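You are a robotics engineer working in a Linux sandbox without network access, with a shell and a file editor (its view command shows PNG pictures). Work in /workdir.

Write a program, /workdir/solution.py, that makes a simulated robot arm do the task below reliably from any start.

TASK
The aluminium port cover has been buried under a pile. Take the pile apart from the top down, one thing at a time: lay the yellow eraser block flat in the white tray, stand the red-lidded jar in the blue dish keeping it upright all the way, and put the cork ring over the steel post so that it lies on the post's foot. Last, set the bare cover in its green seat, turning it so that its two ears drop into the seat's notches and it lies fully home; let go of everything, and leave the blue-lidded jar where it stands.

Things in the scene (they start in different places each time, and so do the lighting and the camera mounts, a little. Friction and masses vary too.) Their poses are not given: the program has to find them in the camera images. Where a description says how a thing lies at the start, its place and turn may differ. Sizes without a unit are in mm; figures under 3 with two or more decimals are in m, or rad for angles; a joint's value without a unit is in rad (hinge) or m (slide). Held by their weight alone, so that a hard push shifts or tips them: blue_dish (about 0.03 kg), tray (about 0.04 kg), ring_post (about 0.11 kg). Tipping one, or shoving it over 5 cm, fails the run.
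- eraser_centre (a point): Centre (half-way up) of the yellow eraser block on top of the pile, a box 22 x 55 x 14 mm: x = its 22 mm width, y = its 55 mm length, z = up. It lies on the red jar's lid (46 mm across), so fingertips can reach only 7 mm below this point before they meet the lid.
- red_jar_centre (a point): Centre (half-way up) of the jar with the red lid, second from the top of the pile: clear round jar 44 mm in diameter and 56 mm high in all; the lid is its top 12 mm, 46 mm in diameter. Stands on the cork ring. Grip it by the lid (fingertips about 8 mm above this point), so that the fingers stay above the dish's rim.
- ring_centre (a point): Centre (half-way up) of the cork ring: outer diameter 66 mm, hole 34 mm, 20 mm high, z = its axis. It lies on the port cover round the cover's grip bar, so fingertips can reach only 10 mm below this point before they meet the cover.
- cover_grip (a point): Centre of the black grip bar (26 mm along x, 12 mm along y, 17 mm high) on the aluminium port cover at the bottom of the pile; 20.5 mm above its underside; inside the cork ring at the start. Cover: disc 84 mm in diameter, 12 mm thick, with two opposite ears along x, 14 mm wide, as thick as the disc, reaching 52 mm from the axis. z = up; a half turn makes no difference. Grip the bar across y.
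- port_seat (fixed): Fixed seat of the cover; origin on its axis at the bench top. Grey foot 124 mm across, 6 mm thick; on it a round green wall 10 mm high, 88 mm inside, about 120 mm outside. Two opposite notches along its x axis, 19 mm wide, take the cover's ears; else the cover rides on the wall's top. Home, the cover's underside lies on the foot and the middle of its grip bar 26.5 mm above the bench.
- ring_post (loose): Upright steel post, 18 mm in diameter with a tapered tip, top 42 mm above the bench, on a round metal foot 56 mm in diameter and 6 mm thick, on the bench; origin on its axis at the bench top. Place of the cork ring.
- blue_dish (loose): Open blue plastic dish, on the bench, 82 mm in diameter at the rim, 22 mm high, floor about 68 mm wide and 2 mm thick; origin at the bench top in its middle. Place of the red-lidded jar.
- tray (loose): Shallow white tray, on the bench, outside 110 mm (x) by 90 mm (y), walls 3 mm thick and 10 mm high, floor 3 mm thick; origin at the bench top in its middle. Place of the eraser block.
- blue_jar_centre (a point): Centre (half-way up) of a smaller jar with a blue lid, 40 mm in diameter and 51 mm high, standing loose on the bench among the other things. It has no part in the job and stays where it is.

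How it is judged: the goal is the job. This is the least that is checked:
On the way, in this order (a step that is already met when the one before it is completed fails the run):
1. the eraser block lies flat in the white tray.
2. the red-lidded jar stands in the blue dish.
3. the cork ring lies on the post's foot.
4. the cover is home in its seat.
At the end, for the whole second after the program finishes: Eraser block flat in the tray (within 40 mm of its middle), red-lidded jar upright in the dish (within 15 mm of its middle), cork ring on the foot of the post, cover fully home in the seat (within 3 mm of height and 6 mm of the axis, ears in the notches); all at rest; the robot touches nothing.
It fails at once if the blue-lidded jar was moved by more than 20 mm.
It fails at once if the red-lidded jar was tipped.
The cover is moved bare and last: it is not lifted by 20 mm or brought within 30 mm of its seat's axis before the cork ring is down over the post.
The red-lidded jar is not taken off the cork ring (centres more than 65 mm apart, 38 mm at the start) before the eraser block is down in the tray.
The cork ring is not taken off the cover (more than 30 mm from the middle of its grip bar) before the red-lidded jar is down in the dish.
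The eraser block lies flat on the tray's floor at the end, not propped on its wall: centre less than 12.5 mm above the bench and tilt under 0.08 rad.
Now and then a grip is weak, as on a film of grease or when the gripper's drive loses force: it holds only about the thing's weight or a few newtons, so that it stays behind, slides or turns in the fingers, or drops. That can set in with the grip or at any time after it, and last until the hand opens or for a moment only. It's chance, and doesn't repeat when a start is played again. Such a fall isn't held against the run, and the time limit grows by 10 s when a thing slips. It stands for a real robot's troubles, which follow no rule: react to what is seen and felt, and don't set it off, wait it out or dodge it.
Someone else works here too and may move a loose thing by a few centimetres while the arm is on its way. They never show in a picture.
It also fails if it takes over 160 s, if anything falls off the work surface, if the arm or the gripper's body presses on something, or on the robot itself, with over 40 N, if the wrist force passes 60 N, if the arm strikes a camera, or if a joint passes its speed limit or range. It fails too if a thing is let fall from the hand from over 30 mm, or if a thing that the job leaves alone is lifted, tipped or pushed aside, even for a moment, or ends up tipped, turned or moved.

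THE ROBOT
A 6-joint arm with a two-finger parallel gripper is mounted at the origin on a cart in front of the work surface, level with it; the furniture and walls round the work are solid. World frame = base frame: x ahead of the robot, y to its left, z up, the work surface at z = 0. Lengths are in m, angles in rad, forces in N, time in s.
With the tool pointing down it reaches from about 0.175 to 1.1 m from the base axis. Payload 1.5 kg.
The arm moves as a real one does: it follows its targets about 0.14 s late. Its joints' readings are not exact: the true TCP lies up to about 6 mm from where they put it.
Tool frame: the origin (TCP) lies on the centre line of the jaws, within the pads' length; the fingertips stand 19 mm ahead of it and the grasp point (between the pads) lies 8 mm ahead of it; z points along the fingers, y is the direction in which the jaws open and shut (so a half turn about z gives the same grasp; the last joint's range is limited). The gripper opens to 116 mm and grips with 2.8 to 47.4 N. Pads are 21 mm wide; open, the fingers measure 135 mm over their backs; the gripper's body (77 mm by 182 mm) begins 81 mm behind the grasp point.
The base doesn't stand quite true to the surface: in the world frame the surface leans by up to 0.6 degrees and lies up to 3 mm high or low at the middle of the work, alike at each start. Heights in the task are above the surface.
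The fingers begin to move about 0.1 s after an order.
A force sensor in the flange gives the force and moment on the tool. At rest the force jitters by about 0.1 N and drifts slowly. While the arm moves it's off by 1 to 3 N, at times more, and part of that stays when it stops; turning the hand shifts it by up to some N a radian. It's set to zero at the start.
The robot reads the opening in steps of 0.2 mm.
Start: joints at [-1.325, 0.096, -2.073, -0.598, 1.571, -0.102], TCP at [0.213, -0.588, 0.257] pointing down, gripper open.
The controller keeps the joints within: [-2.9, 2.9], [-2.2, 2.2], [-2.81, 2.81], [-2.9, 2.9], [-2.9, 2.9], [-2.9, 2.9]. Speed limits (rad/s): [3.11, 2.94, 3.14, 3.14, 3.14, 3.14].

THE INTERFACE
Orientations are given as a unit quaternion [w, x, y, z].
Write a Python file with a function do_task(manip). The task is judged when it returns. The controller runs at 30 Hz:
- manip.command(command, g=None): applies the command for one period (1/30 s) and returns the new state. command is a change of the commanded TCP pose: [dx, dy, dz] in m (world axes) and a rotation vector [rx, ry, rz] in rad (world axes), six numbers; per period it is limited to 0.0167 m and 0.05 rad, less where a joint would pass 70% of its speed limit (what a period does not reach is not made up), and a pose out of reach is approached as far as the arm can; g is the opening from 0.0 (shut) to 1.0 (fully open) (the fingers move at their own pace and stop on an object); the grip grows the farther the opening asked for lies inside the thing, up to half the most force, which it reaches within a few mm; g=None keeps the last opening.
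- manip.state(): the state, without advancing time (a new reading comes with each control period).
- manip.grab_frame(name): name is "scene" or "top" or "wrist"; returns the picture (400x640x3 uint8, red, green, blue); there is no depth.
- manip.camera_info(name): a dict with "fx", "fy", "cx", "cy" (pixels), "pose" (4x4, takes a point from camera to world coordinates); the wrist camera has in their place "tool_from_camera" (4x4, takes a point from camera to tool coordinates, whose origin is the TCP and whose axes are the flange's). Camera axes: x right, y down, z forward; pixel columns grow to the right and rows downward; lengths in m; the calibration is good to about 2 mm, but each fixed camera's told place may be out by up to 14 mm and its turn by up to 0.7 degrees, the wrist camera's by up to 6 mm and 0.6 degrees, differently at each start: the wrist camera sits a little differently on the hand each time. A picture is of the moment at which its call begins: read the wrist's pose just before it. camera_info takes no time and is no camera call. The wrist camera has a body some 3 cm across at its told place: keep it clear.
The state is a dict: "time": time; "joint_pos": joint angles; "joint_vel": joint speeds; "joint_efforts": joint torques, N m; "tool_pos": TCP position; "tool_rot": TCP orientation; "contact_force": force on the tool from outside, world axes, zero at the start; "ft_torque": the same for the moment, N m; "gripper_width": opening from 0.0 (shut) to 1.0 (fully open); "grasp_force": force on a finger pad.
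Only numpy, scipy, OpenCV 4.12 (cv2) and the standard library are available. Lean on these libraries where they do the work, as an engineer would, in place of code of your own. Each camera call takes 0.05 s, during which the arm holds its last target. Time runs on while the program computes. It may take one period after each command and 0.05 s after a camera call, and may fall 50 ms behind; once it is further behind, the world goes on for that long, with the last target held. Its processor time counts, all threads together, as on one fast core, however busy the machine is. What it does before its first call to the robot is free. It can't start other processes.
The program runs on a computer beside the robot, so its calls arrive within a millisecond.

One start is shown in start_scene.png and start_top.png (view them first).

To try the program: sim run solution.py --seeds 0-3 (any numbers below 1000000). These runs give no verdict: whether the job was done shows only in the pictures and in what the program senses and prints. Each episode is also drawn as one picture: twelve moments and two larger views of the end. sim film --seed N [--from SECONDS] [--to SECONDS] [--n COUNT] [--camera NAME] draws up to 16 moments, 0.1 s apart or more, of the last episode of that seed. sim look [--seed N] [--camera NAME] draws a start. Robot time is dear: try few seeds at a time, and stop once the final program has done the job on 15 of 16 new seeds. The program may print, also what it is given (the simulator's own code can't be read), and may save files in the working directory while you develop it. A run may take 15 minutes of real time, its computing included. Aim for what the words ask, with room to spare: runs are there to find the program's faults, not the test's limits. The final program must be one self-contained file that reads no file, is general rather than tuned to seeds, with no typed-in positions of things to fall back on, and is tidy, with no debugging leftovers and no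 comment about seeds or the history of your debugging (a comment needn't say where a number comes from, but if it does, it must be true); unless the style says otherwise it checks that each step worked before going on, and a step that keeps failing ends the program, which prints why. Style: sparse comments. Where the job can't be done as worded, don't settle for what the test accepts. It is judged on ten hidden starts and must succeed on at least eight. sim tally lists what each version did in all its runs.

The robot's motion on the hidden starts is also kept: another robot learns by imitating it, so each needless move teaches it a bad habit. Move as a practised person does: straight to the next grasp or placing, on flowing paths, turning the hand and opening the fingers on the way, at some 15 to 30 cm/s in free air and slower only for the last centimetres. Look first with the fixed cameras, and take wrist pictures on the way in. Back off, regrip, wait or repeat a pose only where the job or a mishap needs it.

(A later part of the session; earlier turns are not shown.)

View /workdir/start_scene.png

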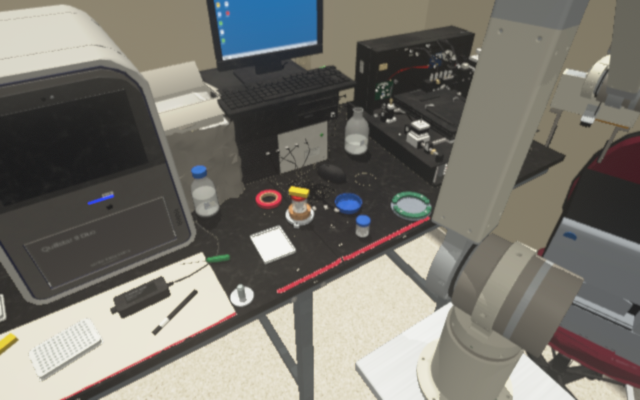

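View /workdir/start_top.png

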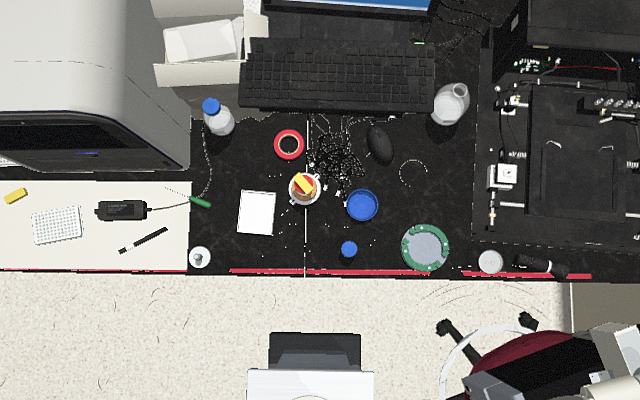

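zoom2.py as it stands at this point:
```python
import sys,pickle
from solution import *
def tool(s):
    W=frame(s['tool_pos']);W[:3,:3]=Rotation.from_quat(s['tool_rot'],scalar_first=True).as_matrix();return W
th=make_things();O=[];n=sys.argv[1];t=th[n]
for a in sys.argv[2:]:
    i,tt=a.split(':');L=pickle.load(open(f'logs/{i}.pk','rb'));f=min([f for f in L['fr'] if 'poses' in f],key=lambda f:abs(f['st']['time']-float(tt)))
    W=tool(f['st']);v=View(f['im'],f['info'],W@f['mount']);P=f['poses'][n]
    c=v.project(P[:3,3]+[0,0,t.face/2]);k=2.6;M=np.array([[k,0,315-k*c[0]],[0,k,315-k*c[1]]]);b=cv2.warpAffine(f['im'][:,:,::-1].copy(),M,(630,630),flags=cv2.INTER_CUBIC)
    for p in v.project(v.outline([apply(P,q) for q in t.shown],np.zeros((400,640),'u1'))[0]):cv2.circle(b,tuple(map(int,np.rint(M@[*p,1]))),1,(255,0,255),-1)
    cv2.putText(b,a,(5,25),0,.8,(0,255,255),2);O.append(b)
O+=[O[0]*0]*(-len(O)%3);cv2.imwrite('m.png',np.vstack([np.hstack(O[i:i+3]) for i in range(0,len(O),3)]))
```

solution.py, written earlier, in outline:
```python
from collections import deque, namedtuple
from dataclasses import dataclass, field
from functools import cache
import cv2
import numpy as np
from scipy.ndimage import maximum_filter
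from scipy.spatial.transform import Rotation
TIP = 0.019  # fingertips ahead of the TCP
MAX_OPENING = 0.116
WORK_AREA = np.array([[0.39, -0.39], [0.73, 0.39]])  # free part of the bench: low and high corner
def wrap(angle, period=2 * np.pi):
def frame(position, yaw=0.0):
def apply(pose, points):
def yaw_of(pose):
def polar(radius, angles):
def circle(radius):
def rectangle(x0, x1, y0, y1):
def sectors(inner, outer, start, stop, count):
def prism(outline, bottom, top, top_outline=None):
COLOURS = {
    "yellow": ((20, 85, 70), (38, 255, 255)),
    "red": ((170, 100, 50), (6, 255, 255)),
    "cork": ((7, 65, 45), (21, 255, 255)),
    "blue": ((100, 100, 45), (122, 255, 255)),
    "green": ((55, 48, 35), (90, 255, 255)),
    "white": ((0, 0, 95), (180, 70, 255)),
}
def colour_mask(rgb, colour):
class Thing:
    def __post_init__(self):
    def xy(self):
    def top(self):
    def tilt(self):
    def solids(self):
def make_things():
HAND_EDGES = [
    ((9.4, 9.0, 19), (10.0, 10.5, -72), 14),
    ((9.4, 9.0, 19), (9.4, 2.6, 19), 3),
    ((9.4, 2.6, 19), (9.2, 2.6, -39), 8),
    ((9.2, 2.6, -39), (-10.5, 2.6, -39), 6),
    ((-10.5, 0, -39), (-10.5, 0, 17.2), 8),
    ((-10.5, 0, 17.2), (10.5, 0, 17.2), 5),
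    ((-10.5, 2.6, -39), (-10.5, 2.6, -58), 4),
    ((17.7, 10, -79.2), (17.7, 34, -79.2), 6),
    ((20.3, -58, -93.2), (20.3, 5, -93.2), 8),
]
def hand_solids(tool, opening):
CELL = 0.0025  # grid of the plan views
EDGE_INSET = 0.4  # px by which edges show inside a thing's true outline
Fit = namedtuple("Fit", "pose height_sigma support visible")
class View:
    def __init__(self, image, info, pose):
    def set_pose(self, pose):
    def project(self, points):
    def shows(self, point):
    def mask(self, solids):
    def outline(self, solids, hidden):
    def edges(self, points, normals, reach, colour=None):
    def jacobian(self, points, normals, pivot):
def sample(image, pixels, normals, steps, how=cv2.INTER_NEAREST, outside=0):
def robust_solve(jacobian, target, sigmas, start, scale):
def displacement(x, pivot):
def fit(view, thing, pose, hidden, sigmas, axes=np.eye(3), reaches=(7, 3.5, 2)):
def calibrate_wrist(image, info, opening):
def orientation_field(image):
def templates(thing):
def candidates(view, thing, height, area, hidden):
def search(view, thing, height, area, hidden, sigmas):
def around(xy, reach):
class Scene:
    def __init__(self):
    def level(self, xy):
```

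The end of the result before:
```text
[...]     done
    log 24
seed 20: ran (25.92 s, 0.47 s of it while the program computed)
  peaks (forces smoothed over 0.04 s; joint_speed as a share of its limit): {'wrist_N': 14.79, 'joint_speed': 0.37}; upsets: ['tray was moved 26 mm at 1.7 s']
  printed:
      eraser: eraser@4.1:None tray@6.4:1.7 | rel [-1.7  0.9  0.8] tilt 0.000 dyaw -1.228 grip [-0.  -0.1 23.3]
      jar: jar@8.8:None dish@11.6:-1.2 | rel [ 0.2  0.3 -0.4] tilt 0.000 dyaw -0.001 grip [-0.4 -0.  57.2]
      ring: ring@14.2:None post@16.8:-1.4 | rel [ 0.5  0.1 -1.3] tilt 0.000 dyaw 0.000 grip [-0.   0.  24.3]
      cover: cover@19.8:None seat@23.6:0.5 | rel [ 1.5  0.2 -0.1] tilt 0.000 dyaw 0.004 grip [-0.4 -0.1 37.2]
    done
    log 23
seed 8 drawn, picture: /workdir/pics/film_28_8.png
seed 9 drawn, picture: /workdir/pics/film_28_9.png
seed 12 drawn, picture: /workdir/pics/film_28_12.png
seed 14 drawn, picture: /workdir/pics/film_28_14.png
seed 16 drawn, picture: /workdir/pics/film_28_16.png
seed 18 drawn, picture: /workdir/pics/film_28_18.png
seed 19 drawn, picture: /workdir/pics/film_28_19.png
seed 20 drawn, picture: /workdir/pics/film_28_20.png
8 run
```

```bash
cd /workdir; python3 show.py 21 t; python3 show.py 21 s 5.8 7.1 | awk 'NR%2'; python3 - <<'E'
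import pickle,numpy as np
L=pickle.load(open('logs/21.pk','rb'))
for s in L['st'][::15]: print(round(s[0]['time'],2), s[4])
E
python3 show.py 18 t 20 25; python3 show.py 18 s 22 23.5 | awk 'NR%2'; python3 zoom2.py ring 18:22.3 18:23.3 18:24.4; sim film --seed 18 --from 5 --to 7 --n 6 --camera top
```

View /workdir/pics/film_28_18.png

View /workdir/m.png

```text
2.28 [ 438.  -237.2  196. ] eraser True [563.9 -44.4  88.8] 133.8 lev 5.5  ['eraser', 'ring', 'cover', 'dish', 'post', 'seat']
2.87 [521.6 -98.7 165.6] eraser True [564.2 -47.4  94.1] 132.8 lev 6.1  ['eraser', 'jar', 'cover', 'tray', 'dish', 'post', 'seat']
3.22 [559.9 -47.2 145.2] eraser True [563.6 -48.6  94.1] 133.6 lev 4.5  ['eraser', 'jar', 'cover', 'tray', 'dish', 'seat']
4.97 [574.7 -16.4 134.1] tray True [671.5 197.9  10.3] 22.3 lev 5.4 (array([-1. , -0.2, 23.4]), array([ 0., -0.])) ['jar', 'cover', 'tray']
5.58 [642.8 138.9  94.4] tray True [701.4 218.4   8.4] 22.1 lev 5.7 (array([-1. , -0.2, 23.5]), array([ 0., -0.])) ['tray', 'dish']
5.93 [667.8 184.4  79.8] tray True [701.6 217.1   9.2] 22.6 lev 7.2 (array([-1. , -0.1, 23.4]), array([ 0., -0.])) ['tray']
6.38 [705.  214.3  67.6] None None   lev 7.6 (array([-1. , -0. , 23.5]), array([ 0., -0.])) ['tray']
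6.60 [700.6 213.4  77.2] tray True [701.5 218.2   6.6] 22.1 lev 5.6 (array([-1.1,  0.1, 23.7]), array([ 0., -0.])) ['tray']
5.80 [659.5 176.1  80. ] [669.1 187.7  79.8] [701.2 217.4  74.9] [-0.1  0.4 -0.9] 21.5 21.0
5.87 [661.8 179.4  79.4] [677.2 195.4  78.3] [701.2 217.4  66.8] [-0.8  0.3 -0.5] 21.5 21.0
5.93 [667.8 184.4  79.8] [691.7 209.1  73.8] [701.2 217.4  57.3] [-0.9 -0.5 -0. ] 21.5 21.0
6.05 [685.2 198.8  78.5] [698.8 215.7  67.6] [701.5 216.1  51.9] [ 1.   1.7 -0.3] 21.5 21.0
6.12 [693.5 206.   75.6] [700.6 217.   61.8] [701.5 216.1  48.6] [0.9 1.1 0.6] 21.5 21.0
6.18 [698.4 211.   70.4] [700.9 216.8  56.4] [701.5 216.1  46. ] [0.7 1.3 0.1] 21.5 21.0
6.25 [703.4 213.8  67.2] [699.5 212.6  67.8] [700.  212.5  74.4] [-9.1 -4.6 26.6] 21.5 21.0
6.32 [706.  214.5  67.2] [699.5 212.6  68.5] [700.  212.5  87.7] [ 4.8 -1.5 11.4] 21.5 21.0
6.38 [705.  214.3  67.6] [699.5 212.6  71.7] [700.  212.5  97.7] [ 2.5 -0.6  6.5] 21.5 21.0
6.50 [702.2 213.8  69.6] [699.6 213.2  83.7] [701.3 217.1  75.9] [ 0.8  0.2 -1.1] 21.5 21.0
6.57 [700.8 213.5  73.9] [700.  214.4  87.2] [701.3 217.1  67.1] [ 0.2  0.4 -0.8] 21.5 21.0
6.68 [701.4 213.6  84.2] [700.6 216.7  78.2] [701.6 217.1  55.5] [0.6 0.3 1.2] 21.5 21.0
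6.75 [701.4 213.6  84.7] [700.7 217.3  69.3] [701.6 217.1  51. ] [-0.   0.1 -0.4] 21.5 21.0
6.82 [700.9 214.1  81.2] [700.8 217.3  61.7] [701.6 217.1  47.4] [0.8 1.3 0.2] 21.5 21.0
6.88 [701.  214.9  74. ] [700.9 217.3  55.7] [701.6 217.1  44.5] [ 0.9  0.5 -0.4] 21.5 21.0
6.95 [703.2 215.7  67.9] [701.  217.3  49.2] [701.6 217.1  41.2] [-17.3 -10.1  48.3] 21.5 21.0
0.55 [ 0.21319673 -0.58666756  0.25659351 -1.22258929]
1.05 [ 0.2720845  -0.49483585  0.23943721 -1.14666489]
1.55 [ 0.34765711 -0.37698518  0.21741996 -1.0492286 ]
2.05 [ 0.42322973 -0.25913452  0.19540271 -0.9517923 ]
2.6 [ 0.50678587 -0.1297779   0.17112661 -0.85150407]
3.15 [ 0.56411741 -0.04660999  0.13801519 -0.81960158]
3.7 [ 0.56357599 -0.0485987   0.11836928 -0.80948396]
4.2 [ 0.56315586 -0.04855027  0.11605094 -0.80948396]
4.7 [ 0.56699408 -0.03923857  0.13141208 -0.83867064]
5.25 [ 0.62503841  0.0948366   0.11288678 -1.26535745]
5.8 [ 0.66906491  0.18770533  0.07980601 -1.55085889]
6.35 [ 0.69949242  0.21263437  0.06965784 -1.59324411]
6.95 [ 0.70100512  0.21725535  0.04917305 -1.59324411]
21.07 [503.8 163.5 102.2] post False [436.4 -33.    4.1] -0.0 lev 4.7 (array([-0.1,  0.1, 24. ]), array([ 0., -0.])) ['eraser', 'tray']
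21.56 [460.9  33.1 105.8] post True [436.5 -33.9   4.6] -0.0 lev 4.5 (array([-0.6,  0.2, 24.9]), array([ 0., -0.])) ['eraser', 'tray', 'post']
21.91 [444.6 -30.   88.5] post True [436.6 -34.9   5. ] -0.0 lev 4.7 (array([-0.5,  0.1, 24.8]), array([ 0., -0.])) ['eraser', 'jar', 'dish', 'post', 'blue jar']
23.32 [436.3 -35.3  31.7] None None   lev 4.7  []
24.44 [434.1 -34.8 167.8] None None   lev 4.7  ['ring']
22.02 [442.9 -32.2  72.1] [436.7 -33.9  54.9] [436.9 -35.3  45.2] [-0.2  0.2 -0.8] 63.9 23.7
22.09 [442.4 -32.3  65.3] [436.7 -34.1  50.9] [436.9 -35.3  43.3] [ 0.3 -0.1 -0.9] 64.1 16.5
22.16 [442.4 -32.5  60.1] [436.7 -34.4  47.8] [436.9 -35.3  41.8] [ 0.1 -0.2 -0.9] 64.1 15.6
22.23 [441.9 -32.9  55.7] [436.7 -34.7  45.3] [436.9 -35.3  40.5] [-0.2  0.6 -0.2] 64.1 15.5
22.29 [440.5 -33.5  51.6] [436.7 -34.8  43.4] [436.9 -35.3  39.2] [-0.4 -0.  -0.6] 64.1 15.5
22.36 [439.1 -34.   48.1] [436.7 -34.8  41.8] [436.9 -35.3  37.8] [ 0.  -0.3 -0.1] 64.1 15.5
22.43 [438.3 -34.5  45.6] [436.6 -34.9  40.3] [436.9 -35.3  36.5] [-0.3  0.5 -0.8] 64.1 15.5
22.49 [437.8 -34.9  43.6] [436.6 -34.9  39. ] [436.9 -35.3  35.2] [-0.   0.2 -0.3] 64.1 15.5
22.56 [437.5 -35.1  42. ] [436.5 -34.9  37.7] [436.9 -35.3  33.8] [ 0.4  0.3 -0.5] 64.1 15.5
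22.62 [437.3 -35.3  40.5] [436.5 -34.9  36.3] [436.9 -35.3  32.5] [ 0.2 -0.  -0.5] 64.1 15.5
22.69 [437.2 -35.4  39. ] [436.5 -34.9  35. ] [436.9 -35.3  31.2] [ 0.7 -0.4 -0.1] 64.1 15.5
22.76 [436.9 -35.4  37.5] [436.5 -34.9  33.7] [436.9 -35.3  30.8] [ 0.4  0.1 -0.6] 64.1 15.5
22.82 [436.7 -35.4  36.1] [436.5 -34.9  32.5] [436.9 -35.3  30.8] [ 0.5  0.1 -0.1] 64.1 15.5
22.89 [436.4 -35.4  34.6] [436.5 -34.9  31.5] [436.9 -35.3  30.8] [ 0.1  0.2 -0.4] 64.1 15.5
22.96 [436.2 -35.3  33.3] [436.5 -34.9  31. ] [436.9 -35.3  30.8] [-0.   0.6 -0.6] 64.1 15.5
23.02 [436.8 -35.5  33. ] [436.5 -34.9  30.9] [436.9 -35.3  30.8] [-2.6  0.6 12.7] 64.1 15.6
23.09 [436.7 -35.4  32.5] [436.5 -34.9  30.8] [436.9 -35.3  30.8] [-1.2  0.4 -0.7] 65.7 0.0
23.16 [436.5 -35.4  32. ] [436.5 -34.9  30.8] [436.9 -35.3  30.8] [ 0.4 -0.   0.4] 72.1 0.0
23.23 [436.3 -35.3  31.7] [436.6 -34.9  31. ] [436.9 -35.3  44.2] [-0.2  0.2  0.1] 80.0 0.0
23.29 [436.3 -35.3  31.7] [436.6 -34.9  32.8] [436.9 -35.3  57.5] [-0.1  0.1  0.2] 83.1 0.0
picture: /workdir/pics/part_0_18.png
```

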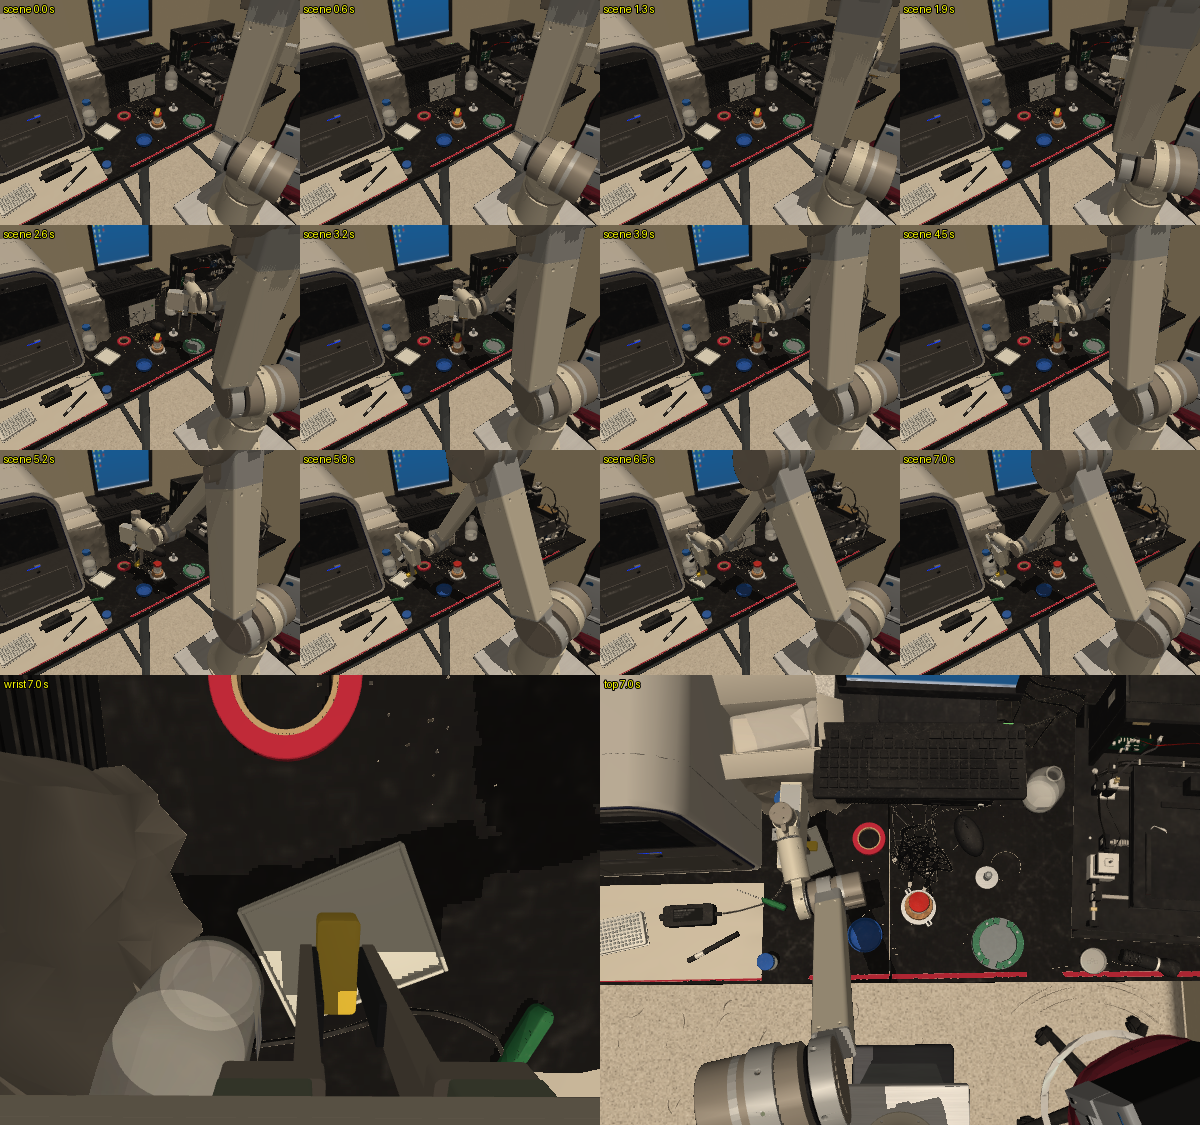

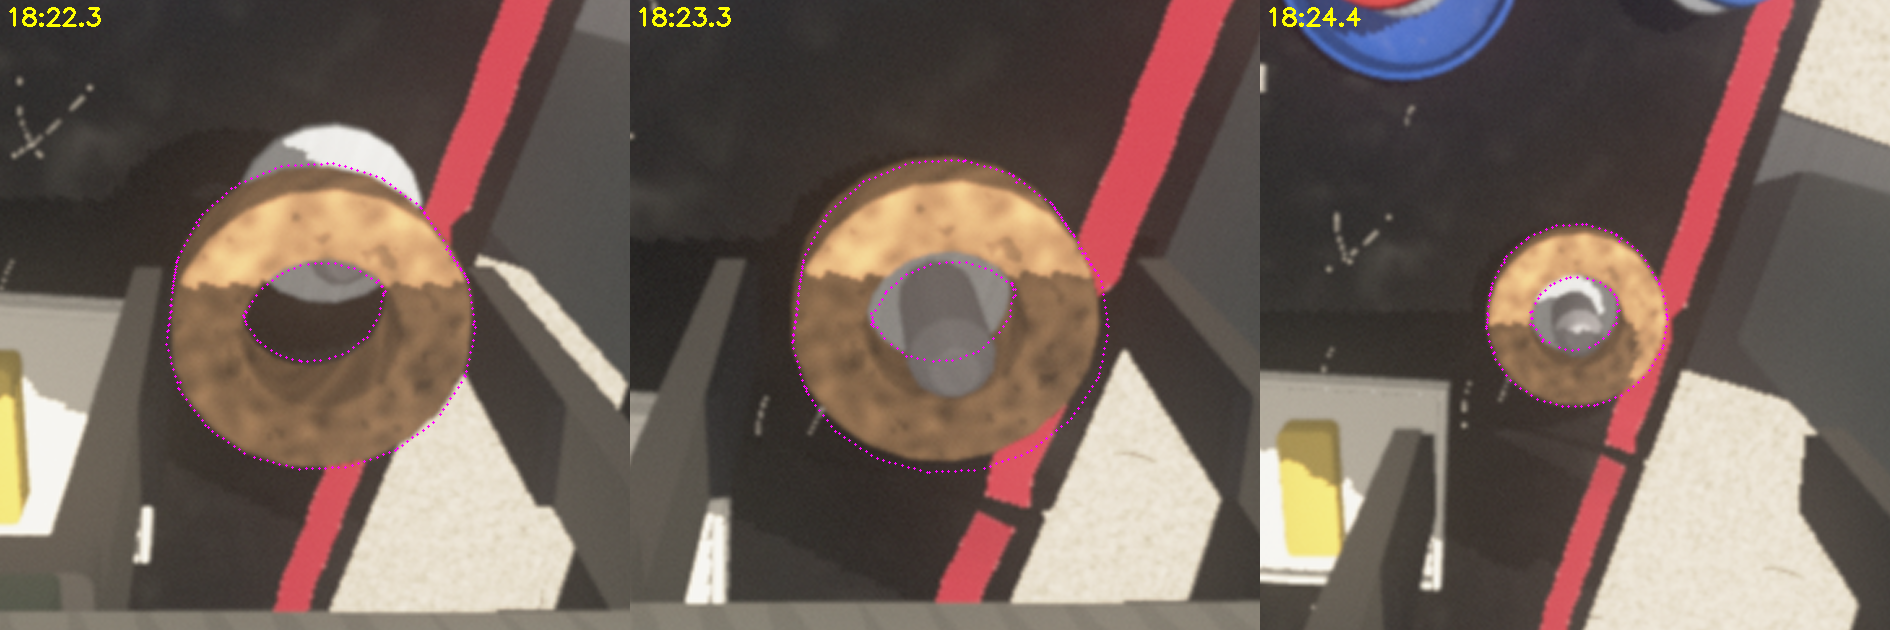

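```bash
cd /workdir; sim film --seed 0 --from 12.9 --to 13.1 --n 1 --camera scene; sim film --seed 20 --from 4 --to 4.2 --n 1 --camera scene;  python3 - <<'E'
import cv2,glob,pickle,numpy as np
from solution import *
f=sorted(glob.glob('pics/part*_0.png'))[-1];im=cv2.imread(f);print(f,im.shape)
D=pickle.load(open('d/s0.pk','rb'));ci=D['scene'][1];v=View(D['scene'][0],ci,ci['pose'])
k=3;b=cv2.resize(D['scene'][0][:,:,::-1],None,fx=k,fy=k,interpolation=cv2.INTER_CUBIC);b=(255*(b/255)**.7).astype('u1')
ti=D['top'][1];vt=View(D['top'][0],ti,ti['pose']);a=cv2.resize(D['top'][0][:,:,::-1],None,fx=k,fy=k,interpolation=cv2.INTER_CUBIC);a=(255*(a/255)**.7).astype('u1')
def box(x0,x1,y0,y1,z0,z1,c):
    P=prism(rectangle(x0,x1,y0,y1),z0,z1)
    for V,I in((v,b),(vt,a)):
        q=np.rint(V.project(P)*k).astype(int).tolist()
        for i in range(4):
            for m,n in((i,(i+1)%4),(i+4,(i+1)%4+4),(i,i+4)):cv2.line(I,q[m],q[n],c,1)
box(735,890,-255,150,300,320,(0,255,255));box(765,835,215,285,0,155,(255,0,255));box(660,900,330,700,0,450,(0,255,0));box(480,900,-700,-415,0,90,(255,255,0));box(800,1000,-200,330,0,300,(0,128,255))
cv2.imwrite('m.png',np.vstack([b[:900],a[:850]]))
E
```

View /workdir/m.png

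```text
picture: /workdir/pics/part_1_0.png
picture: /workdir/pics/part_2_20.png
pics/part_1_0.png (450, 1200, 3)
```

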